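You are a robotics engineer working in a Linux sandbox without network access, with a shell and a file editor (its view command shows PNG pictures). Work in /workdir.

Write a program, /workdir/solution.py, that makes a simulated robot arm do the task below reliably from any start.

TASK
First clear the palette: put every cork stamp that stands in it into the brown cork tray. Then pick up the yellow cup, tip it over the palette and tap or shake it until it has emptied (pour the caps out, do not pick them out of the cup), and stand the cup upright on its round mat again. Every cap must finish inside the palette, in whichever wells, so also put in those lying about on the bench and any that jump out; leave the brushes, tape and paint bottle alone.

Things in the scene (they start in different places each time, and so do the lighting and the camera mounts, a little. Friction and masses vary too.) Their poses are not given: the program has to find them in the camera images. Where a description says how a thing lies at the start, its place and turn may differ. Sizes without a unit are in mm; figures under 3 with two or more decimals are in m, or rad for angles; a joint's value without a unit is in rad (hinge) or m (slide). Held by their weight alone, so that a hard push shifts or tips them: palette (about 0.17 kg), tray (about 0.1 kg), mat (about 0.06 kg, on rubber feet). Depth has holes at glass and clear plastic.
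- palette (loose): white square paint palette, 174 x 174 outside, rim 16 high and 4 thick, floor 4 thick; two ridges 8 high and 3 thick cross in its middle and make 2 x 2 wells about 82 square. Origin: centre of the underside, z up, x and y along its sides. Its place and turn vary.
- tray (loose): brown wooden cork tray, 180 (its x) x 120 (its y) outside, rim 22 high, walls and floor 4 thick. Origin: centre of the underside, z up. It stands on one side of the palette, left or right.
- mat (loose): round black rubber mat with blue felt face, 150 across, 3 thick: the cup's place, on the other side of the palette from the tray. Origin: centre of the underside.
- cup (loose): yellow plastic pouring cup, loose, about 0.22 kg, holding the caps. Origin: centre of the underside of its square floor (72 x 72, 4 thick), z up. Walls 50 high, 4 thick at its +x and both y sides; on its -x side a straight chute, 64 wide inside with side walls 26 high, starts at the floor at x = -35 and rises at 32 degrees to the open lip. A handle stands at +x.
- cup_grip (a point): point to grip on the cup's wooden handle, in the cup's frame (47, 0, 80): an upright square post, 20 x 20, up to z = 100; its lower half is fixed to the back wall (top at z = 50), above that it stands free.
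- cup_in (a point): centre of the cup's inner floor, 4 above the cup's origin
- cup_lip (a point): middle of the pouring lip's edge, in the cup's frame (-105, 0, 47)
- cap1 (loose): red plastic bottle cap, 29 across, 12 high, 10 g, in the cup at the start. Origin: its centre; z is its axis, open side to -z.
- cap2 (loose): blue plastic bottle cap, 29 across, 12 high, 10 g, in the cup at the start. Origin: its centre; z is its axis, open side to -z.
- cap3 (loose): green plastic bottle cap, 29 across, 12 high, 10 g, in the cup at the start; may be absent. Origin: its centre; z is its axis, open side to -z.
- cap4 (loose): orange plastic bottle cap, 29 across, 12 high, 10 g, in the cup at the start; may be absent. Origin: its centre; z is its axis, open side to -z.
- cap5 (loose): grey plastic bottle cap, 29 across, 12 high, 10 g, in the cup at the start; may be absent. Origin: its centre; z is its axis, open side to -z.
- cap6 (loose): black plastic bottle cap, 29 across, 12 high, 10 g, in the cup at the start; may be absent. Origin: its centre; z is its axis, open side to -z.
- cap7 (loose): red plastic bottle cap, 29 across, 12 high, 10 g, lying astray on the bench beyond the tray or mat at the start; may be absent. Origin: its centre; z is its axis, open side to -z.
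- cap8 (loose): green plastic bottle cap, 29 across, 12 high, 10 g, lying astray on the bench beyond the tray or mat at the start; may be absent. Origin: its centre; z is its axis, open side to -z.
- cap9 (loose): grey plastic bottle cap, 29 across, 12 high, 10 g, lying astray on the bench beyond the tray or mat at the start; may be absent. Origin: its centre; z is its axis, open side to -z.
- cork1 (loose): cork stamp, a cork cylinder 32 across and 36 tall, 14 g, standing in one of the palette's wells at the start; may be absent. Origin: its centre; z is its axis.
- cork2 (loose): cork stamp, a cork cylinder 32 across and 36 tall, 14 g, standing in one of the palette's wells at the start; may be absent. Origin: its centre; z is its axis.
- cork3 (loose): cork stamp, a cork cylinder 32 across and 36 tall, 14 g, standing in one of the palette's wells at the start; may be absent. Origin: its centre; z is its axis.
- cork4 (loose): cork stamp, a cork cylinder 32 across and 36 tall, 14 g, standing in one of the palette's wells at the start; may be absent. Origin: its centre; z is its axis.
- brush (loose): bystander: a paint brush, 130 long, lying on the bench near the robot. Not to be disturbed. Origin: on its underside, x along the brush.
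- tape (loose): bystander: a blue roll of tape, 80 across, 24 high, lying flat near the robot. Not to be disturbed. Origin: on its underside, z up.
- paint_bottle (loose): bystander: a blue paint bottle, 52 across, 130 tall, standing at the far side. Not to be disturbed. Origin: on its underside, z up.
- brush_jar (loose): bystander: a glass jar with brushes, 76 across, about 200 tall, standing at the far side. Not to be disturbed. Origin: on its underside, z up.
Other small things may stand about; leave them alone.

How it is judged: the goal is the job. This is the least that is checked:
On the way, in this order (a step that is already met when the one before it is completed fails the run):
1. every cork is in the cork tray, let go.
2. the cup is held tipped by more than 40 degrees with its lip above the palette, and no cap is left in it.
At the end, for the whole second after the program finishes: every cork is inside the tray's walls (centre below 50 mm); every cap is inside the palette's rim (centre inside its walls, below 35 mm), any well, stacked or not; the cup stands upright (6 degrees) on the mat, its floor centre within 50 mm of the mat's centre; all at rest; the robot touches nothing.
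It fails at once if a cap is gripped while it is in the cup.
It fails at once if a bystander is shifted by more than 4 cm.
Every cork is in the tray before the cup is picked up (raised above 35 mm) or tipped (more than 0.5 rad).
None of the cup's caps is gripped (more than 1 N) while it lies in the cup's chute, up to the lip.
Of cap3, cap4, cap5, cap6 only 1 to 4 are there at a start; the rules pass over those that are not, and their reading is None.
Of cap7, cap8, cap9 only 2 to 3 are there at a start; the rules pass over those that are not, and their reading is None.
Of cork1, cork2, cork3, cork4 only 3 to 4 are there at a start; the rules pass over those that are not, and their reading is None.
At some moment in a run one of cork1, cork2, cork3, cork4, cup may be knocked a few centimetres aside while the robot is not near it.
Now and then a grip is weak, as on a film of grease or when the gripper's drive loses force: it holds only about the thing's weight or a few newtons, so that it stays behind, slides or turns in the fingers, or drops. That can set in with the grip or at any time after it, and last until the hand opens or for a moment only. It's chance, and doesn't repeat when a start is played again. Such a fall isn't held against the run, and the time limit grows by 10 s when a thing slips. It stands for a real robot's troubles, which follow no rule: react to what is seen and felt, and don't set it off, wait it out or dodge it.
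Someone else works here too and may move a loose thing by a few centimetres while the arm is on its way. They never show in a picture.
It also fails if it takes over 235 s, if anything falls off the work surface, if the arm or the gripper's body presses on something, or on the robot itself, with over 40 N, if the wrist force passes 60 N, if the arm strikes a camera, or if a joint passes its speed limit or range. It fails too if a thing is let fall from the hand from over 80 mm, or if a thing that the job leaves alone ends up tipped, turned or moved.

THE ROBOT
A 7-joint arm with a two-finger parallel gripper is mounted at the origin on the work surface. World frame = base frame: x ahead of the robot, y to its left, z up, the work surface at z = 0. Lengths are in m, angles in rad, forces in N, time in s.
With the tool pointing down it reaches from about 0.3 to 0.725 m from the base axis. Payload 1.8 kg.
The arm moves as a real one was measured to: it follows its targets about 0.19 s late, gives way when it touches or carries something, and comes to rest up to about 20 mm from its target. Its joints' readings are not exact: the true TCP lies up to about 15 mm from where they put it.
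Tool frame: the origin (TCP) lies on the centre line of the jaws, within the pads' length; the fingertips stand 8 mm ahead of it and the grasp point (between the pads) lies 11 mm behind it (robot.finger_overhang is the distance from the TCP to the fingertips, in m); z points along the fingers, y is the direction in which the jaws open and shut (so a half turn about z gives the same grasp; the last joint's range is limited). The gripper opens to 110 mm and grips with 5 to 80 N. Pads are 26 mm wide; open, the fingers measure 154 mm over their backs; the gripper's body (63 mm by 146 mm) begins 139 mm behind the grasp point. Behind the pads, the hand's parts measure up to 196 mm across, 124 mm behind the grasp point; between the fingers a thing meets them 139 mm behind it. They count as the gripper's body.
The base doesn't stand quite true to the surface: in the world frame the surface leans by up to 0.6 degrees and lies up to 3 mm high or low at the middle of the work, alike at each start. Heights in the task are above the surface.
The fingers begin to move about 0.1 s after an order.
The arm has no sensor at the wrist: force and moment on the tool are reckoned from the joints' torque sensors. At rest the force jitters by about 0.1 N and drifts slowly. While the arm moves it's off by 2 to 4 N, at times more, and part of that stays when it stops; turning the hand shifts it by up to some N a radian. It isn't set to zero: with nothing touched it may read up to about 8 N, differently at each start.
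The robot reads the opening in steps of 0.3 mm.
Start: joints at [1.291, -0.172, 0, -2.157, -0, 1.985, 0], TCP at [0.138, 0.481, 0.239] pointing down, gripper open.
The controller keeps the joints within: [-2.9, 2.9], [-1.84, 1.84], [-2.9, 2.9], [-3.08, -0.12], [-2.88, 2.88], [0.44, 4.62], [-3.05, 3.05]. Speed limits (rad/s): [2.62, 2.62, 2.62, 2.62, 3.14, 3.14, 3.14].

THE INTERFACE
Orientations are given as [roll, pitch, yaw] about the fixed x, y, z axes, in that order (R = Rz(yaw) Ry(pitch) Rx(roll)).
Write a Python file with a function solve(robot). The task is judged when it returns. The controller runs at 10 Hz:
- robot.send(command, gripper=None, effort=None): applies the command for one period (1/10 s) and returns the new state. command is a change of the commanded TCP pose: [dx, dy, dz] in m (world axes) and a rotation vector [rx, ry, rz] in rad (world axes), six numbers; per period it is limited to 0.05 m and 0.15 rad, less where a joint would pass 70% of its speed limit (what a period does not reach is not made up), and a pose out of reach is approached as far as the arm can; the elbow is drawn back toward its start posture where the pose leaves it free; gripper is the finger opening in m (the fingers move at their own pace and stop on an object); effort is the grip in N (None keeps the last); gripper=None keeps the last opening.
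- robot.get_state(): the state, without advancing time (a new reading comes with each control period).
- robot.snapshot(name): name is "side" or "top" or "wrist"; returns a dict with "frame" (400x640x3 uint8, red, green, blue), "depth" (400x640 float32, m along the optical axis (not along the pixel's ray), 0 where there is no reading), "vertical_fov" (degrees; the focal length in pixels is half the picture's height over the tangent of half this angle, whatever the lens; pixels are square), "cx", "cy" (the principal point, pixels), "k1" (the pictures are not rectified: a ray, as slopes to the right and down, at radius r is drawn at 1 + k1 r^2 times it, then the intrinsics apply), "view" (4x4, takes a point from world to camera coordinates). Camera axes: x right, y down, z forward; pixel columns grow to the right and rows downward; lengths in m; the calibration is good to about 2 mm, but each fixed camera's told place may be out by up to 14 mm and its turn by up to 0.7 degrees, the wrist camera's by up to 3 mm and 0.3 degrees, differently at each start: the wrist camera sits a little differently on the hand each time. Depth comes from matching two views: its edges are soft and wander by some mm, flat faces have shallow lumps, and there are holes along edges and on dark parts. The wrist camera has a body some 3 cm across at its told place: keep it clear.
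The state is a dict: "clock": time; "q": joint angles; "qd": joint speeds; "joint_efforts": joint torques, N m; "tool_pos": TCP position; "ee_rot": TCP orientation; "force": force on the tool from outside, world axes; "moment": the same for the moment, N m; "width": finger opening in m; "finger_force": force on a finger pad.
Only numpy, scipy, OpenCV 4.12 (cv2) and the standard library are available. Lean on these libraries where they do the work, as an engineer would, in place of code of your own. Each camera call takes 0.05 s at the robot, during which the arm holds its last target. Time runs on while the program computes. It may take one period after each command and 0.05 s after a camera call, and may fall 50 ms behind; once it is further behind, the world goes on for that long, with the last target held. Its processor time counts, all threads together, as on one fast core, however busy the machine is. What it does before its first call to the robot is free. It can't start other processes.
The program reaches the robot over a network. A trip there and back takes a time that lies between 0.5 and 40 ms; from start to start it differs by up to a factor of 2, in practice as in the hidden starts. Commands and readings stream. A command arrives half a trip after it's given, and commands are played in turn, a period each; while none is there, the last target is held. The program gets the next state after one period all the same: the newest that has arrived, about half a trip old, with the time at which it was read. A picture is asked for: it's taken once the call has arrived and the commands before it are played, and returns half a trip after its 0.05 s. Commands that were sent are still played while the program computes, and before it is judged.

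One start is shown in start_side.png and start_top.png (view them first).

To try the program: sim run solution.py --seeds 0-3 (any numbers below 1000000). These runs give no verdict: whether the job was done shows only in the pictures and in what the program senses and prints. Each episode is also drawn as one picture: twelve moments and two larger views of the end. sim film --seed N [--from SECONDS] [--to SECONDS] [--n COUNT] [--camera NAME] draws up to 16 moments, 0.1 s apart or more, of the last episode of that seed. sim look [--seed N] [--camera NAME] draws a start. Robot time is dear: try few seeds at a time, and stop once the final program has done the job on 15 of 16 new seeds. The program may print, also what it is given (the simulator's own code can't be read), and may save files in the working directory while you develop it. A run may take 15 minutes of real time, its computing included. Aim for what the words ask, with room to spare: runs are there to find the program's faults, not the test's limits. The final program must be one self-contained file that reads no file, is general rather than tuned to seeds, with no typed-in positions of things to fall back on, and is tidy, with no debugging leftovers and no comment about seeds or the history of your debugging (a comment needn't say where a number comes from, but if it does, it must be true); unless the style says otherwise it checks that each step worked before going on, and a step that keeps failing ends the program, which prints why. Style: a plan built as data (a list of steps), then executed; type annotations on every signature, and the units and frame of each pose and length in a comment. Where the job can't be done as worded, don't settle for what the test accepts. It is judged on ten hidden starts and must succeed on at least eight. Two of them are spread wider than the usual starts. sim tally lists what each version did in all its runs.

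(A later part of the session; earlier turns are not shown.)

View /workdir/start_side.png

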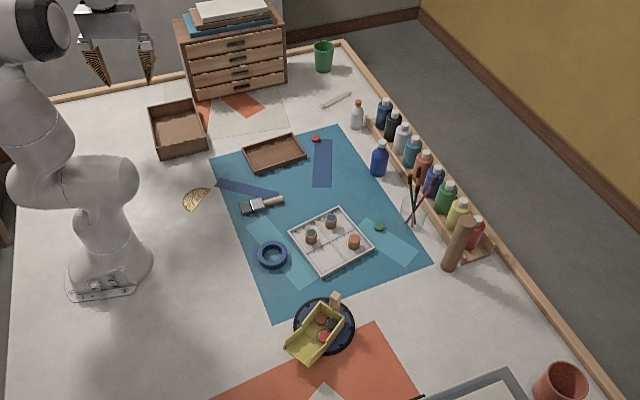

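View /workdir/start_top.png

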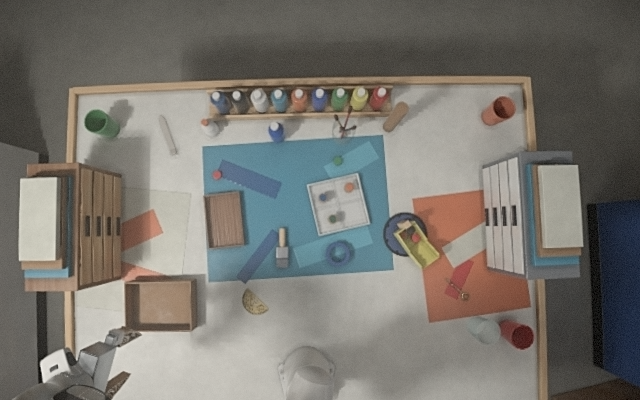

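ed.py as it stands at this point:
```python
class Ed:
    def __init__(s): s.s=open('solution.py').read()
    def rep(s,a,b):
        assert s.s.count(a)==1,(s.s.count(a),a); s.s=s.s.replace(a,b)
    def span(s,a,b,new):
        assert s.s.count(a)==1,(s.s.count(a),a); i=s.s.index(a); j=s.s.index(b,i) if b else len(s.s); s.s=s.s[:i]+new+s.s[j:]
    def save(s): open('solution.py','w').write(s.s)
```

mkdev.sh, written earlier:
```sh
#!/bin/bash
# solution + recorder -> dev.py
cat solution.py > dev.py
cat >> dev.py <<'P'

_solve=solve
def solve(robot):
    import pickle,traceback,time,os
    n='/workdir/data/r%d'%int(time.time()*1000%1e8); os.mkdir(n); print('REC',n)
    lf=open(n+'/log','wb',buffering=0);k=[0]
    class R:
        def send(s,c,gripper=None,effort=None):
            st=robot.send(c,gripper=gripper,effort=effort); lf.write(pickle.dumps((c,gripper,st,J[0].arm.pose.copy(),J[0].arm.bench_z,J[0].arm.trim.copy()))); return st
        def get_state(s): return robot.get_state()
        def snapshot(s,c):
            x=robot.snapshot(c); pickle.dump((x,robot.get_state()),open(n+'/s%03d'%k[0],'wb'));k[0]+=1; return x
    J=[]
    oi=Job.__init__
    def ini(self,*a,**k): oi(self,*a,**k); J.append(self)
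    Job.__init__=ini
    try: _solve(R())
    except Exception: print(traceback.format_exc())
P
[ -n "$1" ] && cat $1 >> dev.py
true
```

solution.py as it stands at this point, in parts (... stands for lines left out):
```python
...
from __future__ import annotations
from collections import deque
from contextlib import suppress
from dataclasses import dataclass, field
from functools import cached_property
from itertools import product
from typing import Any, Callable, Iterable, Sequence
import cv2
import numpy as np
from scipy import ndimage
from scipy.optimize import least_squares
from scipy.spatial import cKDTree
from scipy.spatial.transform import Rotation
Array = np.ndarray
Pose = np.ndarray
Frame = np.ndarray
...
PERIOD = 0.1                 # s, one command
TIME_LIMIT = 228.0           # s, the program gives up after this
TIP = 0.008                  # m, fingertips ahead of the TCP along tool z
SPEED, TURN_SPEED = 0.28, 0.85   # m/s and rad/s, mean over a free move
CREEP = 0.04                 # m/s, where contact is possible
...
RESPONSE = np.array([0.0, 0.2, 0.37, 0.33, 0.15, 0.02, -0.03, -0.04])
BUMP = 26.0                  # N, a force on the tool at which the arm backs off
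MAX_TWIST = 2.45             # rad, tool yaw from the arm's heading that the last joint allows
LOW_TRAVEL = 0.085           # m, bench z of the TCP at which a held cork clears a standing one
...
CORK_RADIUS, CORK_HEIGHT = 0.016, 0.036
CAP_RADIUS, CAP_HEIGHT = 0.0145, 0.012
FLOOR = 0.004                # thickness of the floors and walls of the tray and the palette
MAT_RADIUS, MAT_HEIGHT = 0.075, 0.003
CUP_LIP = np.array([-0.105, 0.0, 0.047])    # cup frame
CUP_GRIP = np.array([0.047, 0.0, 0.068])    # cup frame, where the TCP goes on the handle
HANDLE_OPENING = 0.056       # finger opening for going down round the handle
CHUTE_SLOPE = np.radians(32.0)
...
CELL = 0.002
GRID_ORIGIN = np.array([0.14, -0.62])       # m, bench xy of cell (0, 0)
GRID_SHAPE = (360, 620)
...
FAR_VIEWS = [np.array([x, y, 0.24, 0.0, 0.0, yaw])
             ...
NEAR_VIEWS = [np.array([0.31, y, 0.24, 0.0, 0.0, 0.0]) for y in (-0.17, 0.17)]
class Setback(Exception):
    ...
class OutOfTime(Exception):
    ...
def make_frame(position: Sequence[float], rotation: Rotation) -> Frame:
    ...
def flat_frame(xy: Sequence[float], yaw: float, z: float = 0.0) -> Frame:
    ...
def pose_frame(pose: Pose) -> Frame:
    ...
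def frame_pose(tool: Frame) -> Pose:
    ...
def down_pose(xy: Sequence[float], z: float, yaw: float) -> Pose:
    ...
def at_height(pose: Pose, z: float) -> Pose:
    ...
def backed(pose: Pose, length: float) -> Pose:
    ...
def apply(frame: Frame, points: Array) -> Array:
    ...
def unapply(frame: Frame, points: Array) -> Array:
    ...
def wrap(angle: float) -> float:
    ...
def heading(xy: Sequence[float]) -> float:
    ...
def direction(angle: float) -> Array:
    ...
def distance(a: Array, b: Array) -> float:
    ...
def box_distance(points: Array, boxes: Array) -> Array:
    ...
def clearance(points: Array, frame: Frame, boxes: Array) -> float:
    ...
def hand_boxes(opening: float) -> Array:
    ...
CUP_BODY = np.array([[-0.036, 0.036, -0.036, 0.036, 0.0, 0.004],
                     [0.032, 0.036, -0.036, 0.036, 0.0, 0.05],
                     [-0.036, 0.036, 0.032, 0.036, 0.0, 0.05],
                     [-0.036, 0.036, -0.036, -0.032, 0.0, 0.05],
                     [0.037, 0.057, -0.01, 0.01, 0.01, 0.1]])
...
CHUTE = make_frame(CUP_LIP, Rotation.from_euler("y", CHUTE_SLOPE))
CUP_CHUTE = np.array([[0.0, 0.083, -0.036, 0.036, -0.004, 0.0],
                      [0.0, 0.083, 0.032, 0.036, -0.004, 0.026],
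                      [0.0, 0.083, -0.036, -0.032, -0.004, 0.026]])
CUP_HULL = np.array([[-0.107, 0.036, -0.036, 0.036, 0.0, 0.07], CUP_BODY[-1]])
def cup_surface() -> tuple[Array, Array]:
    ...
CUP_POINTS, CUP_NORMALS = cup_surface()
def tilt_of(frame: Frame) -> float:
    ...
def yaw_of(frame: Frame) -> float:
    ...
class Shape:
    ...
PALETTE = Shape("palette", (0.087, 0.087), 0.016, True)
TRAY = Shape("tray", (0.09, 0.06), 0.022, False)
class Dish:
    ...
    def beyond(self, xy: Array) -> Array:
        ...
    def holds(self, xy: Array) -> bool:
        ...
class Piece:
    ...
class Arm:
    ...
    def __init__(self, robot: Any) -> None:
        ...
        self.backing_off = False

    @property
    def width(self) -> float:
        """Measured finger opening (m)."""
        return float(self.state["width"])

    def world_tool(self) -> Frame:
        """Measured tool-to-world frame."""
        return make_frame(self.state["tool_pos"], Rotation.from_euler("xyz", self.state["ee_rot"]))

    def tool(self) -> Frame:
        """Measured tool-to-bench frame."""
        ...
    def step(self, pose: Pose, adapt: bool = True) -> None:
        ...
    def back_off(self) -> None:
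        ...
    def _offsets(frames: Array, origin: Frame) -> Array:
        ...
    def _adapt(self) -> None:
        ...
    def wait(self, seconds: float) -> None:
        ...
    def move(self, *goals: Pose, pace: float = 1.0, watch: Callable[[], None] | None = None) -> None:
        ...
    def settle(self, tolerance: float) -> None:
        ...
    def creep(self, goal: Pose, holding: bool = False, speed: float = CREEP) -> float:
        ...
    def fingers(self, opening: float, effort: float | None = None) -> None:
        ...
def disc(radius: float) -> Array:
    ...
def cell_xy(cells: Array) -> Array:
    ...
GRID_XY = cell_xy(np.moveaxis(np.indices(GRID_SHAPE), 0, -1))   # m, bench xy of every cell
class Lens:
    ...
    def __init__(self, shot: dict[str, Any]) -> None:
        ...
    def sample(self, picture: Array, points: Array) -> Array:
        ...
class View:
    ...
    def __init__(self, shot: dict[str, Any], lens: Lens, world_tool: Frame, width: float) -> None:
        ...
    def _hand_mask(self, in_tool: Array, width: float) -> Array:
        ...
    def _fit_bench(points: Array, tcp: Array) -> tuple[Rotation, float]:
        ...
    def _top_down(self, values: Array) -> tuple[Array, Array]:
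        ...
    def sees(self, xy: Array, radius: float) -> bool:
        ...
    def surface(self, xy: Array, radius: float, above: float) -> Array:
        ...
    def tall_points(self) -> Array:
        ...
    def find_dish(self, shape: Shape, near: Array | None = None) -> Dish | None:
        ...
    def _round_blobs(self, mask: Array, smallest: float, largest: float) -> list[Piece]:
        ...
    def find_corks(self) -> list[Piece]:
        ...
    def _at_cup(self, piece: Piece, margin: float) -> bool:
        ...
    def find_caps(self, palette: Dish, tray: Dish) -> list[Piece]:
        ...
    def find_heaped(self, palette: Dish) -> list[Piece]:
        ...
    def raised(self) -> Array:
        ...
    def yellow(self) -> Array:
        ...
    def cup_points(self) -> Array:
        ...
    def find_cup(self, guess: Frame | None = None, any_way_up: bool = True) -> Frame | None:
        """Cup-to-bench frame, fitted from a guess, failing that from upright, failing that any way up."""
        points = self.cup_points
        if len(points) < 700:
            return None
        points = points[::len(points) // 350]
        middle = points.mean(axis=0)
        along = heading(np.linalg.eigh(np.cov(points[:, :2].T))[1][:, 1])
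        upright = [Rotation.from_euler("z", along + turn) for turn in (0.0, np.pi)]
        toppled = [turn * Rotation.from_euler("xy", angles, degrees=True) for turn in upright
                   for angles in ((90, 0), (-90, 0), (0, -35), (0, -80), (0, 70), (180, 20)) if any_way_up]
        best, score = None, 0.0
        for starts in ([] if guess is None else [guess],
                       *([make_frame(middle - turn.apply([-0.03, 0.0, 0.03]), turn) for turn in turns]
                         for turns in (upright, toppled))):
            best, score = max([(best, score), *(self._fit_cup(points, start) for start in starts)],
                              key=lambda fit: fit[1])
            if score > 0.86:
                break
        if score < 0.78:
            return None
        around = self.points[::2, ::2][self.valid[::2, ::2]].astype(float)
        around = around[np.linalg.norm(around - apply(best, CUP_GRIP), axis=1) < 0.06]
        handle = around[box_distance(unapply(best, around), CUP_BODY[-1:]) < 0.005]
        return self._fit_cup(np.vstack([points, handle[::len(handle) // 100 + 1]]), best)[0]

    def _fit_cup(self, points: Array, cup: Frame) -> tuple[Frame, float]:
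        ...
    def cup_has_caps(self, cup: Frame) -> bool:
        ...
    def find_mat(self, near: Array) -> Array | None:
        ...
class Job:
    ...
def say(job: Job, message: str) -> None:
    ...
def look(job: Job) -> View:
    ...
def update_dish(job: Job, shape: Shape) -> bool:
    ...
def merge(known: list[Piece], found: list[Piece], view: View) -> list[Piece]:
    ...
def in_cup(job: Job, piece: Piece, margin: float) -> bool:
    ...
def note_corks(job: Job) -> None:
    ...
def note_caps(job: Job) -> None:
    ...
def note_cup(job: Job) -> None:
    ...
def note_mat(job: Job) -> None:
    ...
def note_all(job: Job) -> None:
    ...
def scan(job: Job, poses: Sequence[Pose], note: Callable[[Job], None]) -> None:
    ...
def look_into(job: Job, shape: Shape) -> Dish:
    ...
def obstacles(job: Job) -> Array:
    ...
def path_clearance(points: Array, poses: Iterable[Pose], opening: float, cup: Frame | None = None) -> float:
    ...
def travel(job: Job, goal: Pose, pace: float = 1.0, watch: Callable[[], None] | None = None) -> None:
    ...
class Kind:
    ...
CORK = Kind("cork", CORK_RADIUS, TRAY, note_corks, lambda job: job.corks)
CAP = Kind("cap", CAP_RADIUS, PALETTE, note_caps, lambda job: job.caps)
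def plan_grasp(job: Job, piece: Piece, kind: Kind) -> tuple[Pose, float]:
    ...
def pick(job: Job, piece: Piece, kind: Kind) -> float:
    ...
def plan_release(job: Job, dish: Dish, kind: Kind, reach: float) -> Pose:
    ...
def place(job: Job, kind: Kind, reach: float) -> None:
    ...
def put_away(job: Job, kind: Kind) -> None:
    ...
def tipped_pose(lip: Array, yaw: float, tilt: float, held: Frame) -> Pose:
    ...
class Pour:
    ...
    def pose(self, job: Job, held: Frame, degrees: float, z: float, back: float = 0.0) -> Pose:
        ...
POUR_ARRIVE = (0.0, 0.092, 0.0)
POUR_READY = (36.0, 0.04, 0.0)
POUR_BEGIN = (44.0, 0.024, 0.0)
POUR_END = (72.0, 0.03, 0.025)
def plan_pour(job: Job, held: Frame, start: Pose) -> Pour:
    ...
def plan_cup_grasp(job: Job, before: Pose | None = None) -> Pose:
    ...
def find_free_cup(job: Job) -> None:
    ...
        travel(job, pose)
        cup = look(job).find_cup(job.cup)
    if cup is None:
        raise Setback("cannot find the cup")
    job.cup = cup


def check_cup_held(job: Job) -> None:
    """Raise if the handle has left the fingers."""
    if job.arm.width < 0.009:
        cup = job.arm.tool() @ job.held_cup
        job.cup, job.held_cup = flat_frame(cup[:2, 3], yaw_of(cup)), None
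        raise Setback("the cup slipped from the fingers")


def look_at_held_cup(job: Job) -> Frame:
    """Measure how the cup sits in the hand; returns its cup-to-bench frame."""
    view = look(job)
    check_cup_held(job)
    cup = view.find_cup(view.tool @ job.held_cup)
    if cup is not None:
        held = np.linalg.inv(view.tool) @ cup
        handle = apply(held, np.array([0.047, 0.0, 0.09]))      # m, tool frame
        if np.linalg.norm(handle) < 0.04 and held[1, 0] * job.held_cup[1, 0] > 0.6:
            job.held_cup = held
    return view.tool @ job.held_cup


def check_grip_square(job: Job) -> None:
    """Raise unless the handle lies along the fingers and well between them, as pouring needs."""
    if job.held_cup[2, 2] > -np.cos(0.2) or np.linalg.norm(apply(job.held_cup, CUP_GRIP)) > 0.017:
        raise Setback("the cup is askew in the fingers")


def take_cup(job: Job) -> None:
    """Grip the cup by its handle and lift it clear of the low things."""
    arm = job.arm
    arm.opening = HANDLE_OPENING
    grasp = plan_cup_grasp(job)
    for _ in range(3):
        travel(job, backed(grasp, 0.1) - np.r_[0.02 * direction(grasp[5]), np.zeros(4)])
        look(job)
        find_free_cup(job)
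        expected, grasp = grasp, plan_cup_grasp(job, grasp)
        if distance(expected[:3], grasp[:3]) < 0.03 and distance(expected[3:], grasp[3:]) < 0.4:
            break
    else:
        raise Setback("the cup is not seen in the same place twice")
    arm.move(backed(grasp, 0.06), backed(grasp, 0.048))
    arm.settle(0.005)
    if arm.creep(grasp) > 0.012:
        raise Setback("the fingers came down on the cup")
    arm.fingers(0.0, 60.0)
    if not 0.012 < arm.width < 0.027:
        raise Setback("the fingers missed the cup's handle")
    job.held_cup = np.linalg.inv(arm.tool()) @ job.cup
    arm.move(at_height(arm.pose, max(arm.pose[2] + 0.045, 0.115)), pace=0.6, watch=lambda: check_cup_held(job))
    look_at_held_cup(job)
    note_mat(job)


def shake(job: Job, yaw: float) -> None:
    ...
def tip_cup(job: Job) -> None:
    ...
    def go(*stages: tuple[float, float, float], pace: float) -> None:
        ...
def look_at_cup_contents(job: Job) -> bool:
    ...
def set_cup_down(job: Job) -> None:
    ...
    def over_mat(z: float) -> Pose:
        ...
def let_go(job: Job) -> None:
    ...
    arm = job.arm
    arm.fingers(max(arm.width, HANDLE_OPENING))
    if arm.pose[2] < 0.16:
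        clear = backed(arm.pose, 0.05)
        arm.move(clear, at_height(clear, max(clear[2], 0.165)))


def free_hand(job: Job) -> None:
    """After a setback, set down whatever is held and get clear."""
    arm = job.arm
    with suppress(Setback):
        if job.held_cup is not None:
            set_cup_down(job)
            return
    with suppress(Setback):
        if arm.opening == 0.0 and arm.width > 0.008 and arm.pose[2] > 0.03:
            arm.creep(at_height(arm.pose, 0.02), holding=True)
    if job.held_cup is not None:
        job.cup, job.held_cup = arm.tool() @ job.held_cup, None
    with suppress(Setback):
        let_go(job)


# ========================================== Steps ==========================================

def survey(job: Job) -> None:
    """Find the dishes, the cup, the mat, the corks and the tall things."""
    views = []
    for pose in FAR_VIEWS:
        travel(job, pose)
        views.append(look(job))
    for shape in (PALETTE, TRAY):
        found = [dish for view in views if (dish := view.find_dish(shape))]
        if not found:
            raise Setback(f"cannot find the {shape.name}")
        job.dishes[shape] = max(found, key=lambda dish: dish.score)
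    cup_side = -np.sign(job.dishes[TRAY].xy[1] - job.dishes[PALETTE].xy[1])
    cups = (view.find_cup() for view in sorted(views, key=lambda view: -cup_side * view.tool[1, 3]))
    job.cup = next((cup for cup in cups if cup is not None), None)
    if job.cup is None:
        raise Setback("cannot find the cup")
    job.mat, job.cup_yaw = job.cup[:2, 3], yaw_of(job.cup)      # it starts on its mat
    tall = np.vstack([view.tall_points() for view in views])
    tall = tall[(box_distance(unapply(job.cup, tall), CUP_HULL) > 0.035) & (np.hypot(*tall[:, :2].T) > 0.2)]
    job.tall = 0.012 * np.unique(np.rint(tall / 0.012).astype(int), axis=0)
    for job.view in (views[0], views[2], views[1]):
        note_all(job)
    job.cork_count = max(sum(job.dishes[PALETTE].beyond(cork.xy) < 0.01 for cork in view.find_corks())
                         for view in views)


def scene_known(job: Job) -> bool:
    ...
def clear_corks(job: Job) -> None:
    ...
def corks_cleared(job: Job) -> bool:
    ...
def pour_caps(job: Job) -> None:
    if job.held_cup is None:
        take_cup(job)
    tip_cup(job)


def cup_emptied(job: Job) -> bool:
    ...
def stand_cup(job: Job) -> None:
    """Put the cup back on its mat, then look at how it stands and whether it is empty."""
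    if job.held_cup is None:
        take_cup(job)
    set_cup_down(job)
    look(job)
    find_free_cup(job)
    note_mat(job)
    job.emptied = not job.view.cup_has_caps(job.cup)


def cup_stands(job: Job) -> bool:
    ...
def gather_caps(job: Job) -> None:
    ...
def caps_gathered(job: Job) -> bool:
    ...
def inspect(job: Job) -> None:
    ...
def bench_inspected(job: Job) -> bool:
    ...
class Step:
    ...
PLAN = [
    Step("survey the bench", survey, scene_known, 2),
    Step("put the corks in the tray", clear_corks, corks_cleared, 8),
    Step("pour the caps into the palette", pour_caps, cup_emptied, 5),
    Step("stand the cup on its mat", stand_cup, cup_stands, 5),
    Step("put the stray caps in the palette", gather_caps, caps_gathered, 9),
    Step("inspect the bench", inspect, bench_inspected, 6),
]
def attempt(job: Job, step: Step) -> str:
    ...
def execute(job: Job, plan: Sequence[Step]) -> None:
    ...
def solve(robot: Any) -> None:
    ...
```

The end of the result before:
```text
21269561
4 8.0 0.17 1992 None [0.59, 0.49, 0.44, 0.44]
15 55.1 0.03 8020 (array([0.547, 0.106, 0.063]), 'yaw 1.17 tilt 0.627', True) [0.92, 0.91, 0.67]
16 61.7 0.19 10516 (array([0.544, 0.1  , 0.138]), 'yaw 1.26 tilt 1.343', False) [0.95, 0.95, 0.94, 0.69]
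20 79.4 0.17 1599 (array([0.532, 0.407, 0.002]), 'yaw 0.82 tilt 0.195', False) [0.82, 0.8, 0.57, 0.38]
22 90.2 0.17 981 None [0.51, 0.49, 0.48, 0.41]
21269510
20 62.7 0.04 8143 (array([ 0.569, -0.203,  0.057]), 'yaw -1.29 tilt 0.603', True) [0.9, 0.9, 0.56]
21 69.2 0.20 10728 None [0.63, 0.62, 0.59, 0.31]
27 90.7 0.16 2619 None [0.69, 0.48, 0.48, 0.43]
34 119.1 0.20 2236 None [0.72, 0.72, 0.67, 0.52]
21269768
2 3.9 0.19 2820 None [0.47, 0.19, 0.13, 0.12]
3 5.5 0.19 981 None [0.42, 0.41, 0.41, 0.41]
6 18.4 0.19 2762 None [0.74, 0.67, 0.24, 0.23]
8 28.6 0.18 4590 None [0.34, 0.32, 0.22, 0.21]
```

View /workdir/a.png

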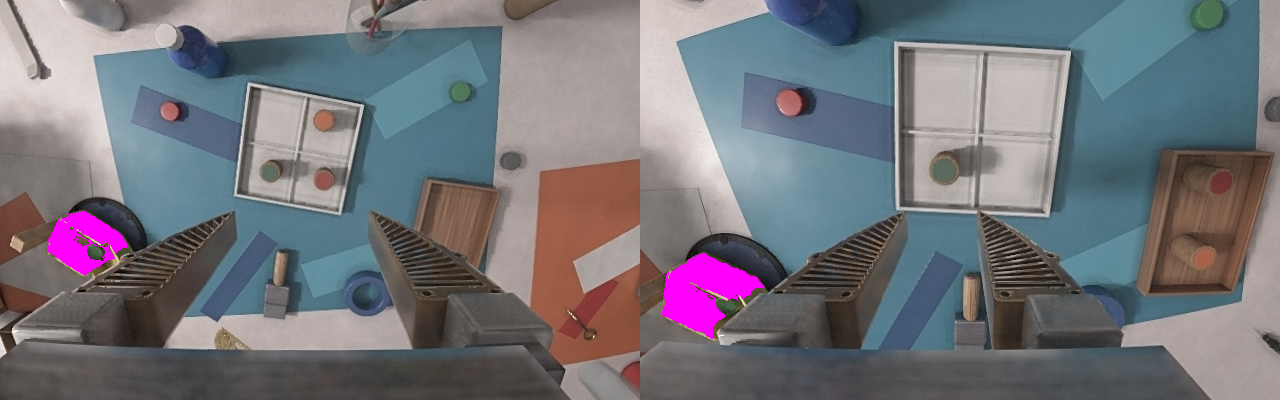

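```bash
cd /workdir; python3 - <<'E'
from ed import Ed
e=Ed()
e.rep("if score < 0.78:","if score < (0.78 if any_way_up else 0.84):")
e.rep('''    def world_tool(self)''','''    @property
    def grip_firm(self) -> bool:
        """Whether the pads press about as hard as they were told to."""
        return self.state["finger_force"] > 0.4 * self.effort

    def world_tool(self)''')
e.span("def check_cup_held","def look_at_held_cup",'''def check_cup_in_hand(job: Job) -> None:
    """Raise if the handle has left the fingers."""
    if job.arm.width < 0.009:
        cup = job.arm.tool() @ job.held_cup
        job.cup, job.held_cup = flat_frame(cup[:2, 3], yaw_of(cup)), None
        raise Setback("the cup slipped from the fingers")


def check_cup_held(job: Job) -> None:
    """Raise if the handle has left the fingers or the grip on it has gone weak."""
    check_cup_in_hand(job)
    if not job.arm.grip_firm:
        raise Setback("the grip on the cup went weak")


''')
e.rep("    view = look(job)\n    check_cup_held(job)","    view = look(job)\n    check_cup_in_hand(job)")
e.span("def take_cup(","    arm.move(backed(grasp, 0.06)",'''def go_over_cup(job: Job) -> Pose:
    """Hover over the free cup until it is seen where it is expected; returns the grasp pose."""
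    job.arm.opening = HANDLE_OPENING
    job.cup = flat_frame(job.cup[:2, 3], yaw_of(job.cup)) if tilt_of(job.cup) > 0.5 else job.cup
    grasp = plan_cup_grasp(job)
    for _ in range(3):
        travel(job, backed(grasp, 0.1) - np.r_[0.02 * direction(grasp[5]), np.zeros(4)])
        look(job)
        find_free_cup(job)
        note_mat(job)
        expected, grasp = grasp, plan_cup_grasp(job, grasp)
        if distance(expected[:3], grasp[:3]) < 0.03 and distance(expected[3:], grasp[3:]) < 0.4:
            return grasp
    raise Setback("the cup is not seen in the same place twice")


def take_cup(job: Job, grasp: Pose) -> None:
    """Grip the cup by its handle and lift it clear of the low things."""
    arm = job.arm
    travel(job, backed(grasp, 0.08))
''')
e.rep("    travel(job, backed(grasp, 0.08))\n    arm.move(backed(grasp, 0.06), backed(grasp, 0.048))","    if distance(arm.pose[:2], grasp[:2]) > 0.08 or abs(arm.pose[5] - grasp[5]) > 0.5:\n        travel(job, backed(grasp, 0.1))\n    arm.move(backed(grasp, 0.07), backed(grasp, 0.048))")
e.rep('''    job.held_cup = np.linalg.inv(arm.tool()) @ job.cup
''','''    job.held_cup = np.linalg.inv(arm.tool()) @ job.cup
    check_cup_held(job)
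''')
e.span("def free_hand","# ========================================== Steps",'''def set_cup_down_here(job: Job) -> None:
    """Turn the held cup upright about its lip and lower it on to whatever is under it."""
    arm = job.arm
    cup = arm.tool() @ job.held_cup
    if apply(cup, CUP_POINTS)[:, 2].min() > 0.006 or tilt_of(cup) > 0.6:
        lip, yaw = apply(cup, CUP_LIP), heading(cup[:2, 1]) - np.pi / 2
        arm.move(*(tipped_pose(np.r_[lip[:2], z], yaw, share * tilt_of(cup), job.held_cup)
                   for share, z in ((0.5, max(lip[2], 0.05)), (0.0, CUP_LIP[2] + 0.028))))
        arm.creep(at_height(arm.pose, arm.pose[2] - 0.028), holding=True)


def free_hand(job: Job) -> None:
    """After a setback, set down whatever is held (the cup on its mat if the grip allows) and get clear."""
    arm = job.arm
    with suppress(Setback):
        if job.held_cup is not None:
            look_at_held_cup(job)
            check_cup_held(job)
            set_cup_down(job)
    with suppress(Setback):
        if job.held_cup is not None:
            set_cup_down_here(job)
        elif arm.opening == 0.0 and arm.width > 0.009 and arm.pose[2] > 0.08:
            arm.creep(at_height(arm.pose, 0.04), holding=True)
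    if job.held_cup is not None:
        job.cup, job.held_cup = arm.tool() @ job.held_cup, None
    with suppress(Setback):
        let_go(job)


''')
e.rep("    if job.held_cup is None:\n        take_cup(job)\n    tip_cup(job)","    if job.held_cup is None:\n        take_cup(job, go_over_cup(job))\n    tip_cup(job)")
e.rep("    if job.held_cup is None:\n        take_cup(job)\n    set_cup_down","    if job.held_cup is None:\n        grasp = go_over_cup(job)\n        if cup_stands(job):\n            return\n        take_cup(job, grasp)\n    set_cup_down")
e.span("    views = []\n","    job.mat, job.cup_yaw",'''    views, cups, job.cup = [], [], None
    for pose in FAR_VIEWS + NEAR_VIEWS:
        travel(job, pose)
        views.append(view := look(job))
        for dish in filter(None, (view.find_dish(PALETTE), view.find_dish(TRAY))):
            job.dishes[dish.shape] = max(dish, job.dishes.get(dish.shape, dish), key=lambda seen: seen.score)
        if (cup := view.find_cup(any_way_up=False)) is not None and tilt_of(cup) < 0.1:
            cups.append((distance(view.camera[:2, 3], cup[:2, 3]), cup))
        if len(views) >= len(FAR_VIEWS) and cups and len(job.dishes) == 2:
            break
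    else:
        raise Setback(f"found {len(job.dishes)} of the 2 dishes, and the cup in {len(cups)} pictures")
    job.cup = min(cups, key=lambda seen: seen[0])[1]
''')
e.rep("for job.view in (views[0], views[2], views[1]):","for job.view in views:")
e.save()
E
./mkdev.sh; time sim run dev.py --seeds 2,4,5,6
```

```text
seed 2: ran (103.87 s, 4.38 s of it while the program computed)
  peaks (forces smoothed over 0.04 s; joint_speed as a share of its limit): {'wrist_N': 8.79, 'joint_speed': 0.57}; upsets: ['tray was moved 19 mm at 12.5 s', 'cup knocked at 70.0 s']
  printed:
    REC /workdir/data/r21567203
    [  6.0 s] survey the bench: done
    [ 16.5 s] put a cork in the tray
    [ 27.9 s] put a cork in the tray
    [ 39.3 s] put a cork in the tray
    [ 43.0 s] put the corks in the tray: done
    [ 62.6 s] pour the caps into the palette: done
    [ 68.9 s] stand the cup on its mat: done
    [ 82.0 s] put a cap in the palette
    [ 92.8 s] put a cap in the palette
    [ 92.8 s] put the stray caps in the palette: done
    [102.3 s] inspect the bench: done
    [102.3 s] the job is done
seed 4: ran (113.27 s, 4.67 s of it while the program computed)
  peaks (forces smoothed over 0.04 s; joint_speed as a share of its limit): {'wrist_N': 6.67, 'joint_speed': 0.56}
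  printed:
    REC /workdir/data/r21566978
    [  6.0 s] survey the bench: done
    [ 17.2 s] put a cork in the tray
    [ 27.6 s] put a cork in the tray
    [ 38.7 s] put a cork in the tray
    [ 41.9 s] put the corks in the tray: done
    [ 61.3 s] pour the caps into the palette: done
    [ 67.3 s] stand the cup on its mat: done
    [ 79.4 s] put a cap in the palette
    [ 90.2 s] put a cap in the palette
    [101.9 s] put a cap in the palette
    [101.9 s] put the stray caps in the palette: done
    [111.7 s] inspect the bench: done
    [111.7 s] the job is done
seed 5: ran (136.57 s, 5.22 s of it while the program computed)
  peaks (forces smoothed over 0.04 s; joint_speed as a share of its limit): {'wrist_N': 6.9, 'joint_speed': 0.52}; upsets: ['cup knocked at 48.5 s']
  printed:
    REC /workdir/data/r21567483
    [  7.8 s] survey the bench: done
    [ 19.2 s] put a cork in the tray
    [ 29.5 s] put a cork in the tray
    [ 40.5 s] put a cork in the tray
    [ 51.9 s] put a cork in the tray
    [ 55.5 s] put the corks in the tray: done
    [ 77.2 s] pour the caps into the palette: done
    [ 84.6 s] stand the cup on its mat: done
    [ 97.0 s] put a cap in the palette
    [113.5 s] put a cap in the palette
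    [125.0 s] put a cap in the palette
    [125.0 s] put the stray caps in the palette: done
    [135.1 s] inspect the bench: done
    [135.1 s] the job is done
seed 6: ran (112.3 s, 4.84 s of it while the program computed)
  peaks (forces smoothed over 0.04 s; joint_speed as a share of its limit): {'wrist_N': 9.16, 'joint_speed': 0.62}; upsets: ['cork1 knocked at 17.1 s']
  printed:
    REC /workdir/data/r21567068
    [  6.0 s] survey the bench: done
    [ 17.1 s] put a cork in the tray
    [ 26.8 s] put a cork in the tray
    [ 38.1 s] put a cork in the tray
    [ 41.1 s] put the corks in the tray: done
    [ 61.5 s] pour the caps into the palette: done
    [ 68.2 s] stand the cup on its mat: done
    [ 79.0 s] put a cap in the palette
    [ 90.2 s] put a cap in the palette
    [101.0 s] put a cap in the palette
    [101.0 s] put the stray caps in the palette: done
    [110.8 s] inspect the bench: done
    [110.8 s] the job is done
seed 2 drawn, picture: /workdir/pics/film_15_2.png
seed 4 drawn, picture: /workdir/pics/film_15_4.png
seed 5 drawn, picture: /workdir/pics/film_15_5.png
seed 6 drawn, picture: /workdir/pics/film_15_6.png
4 run

real	2m51.847s
user	0m0.027s
sys	0m0.004s
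```

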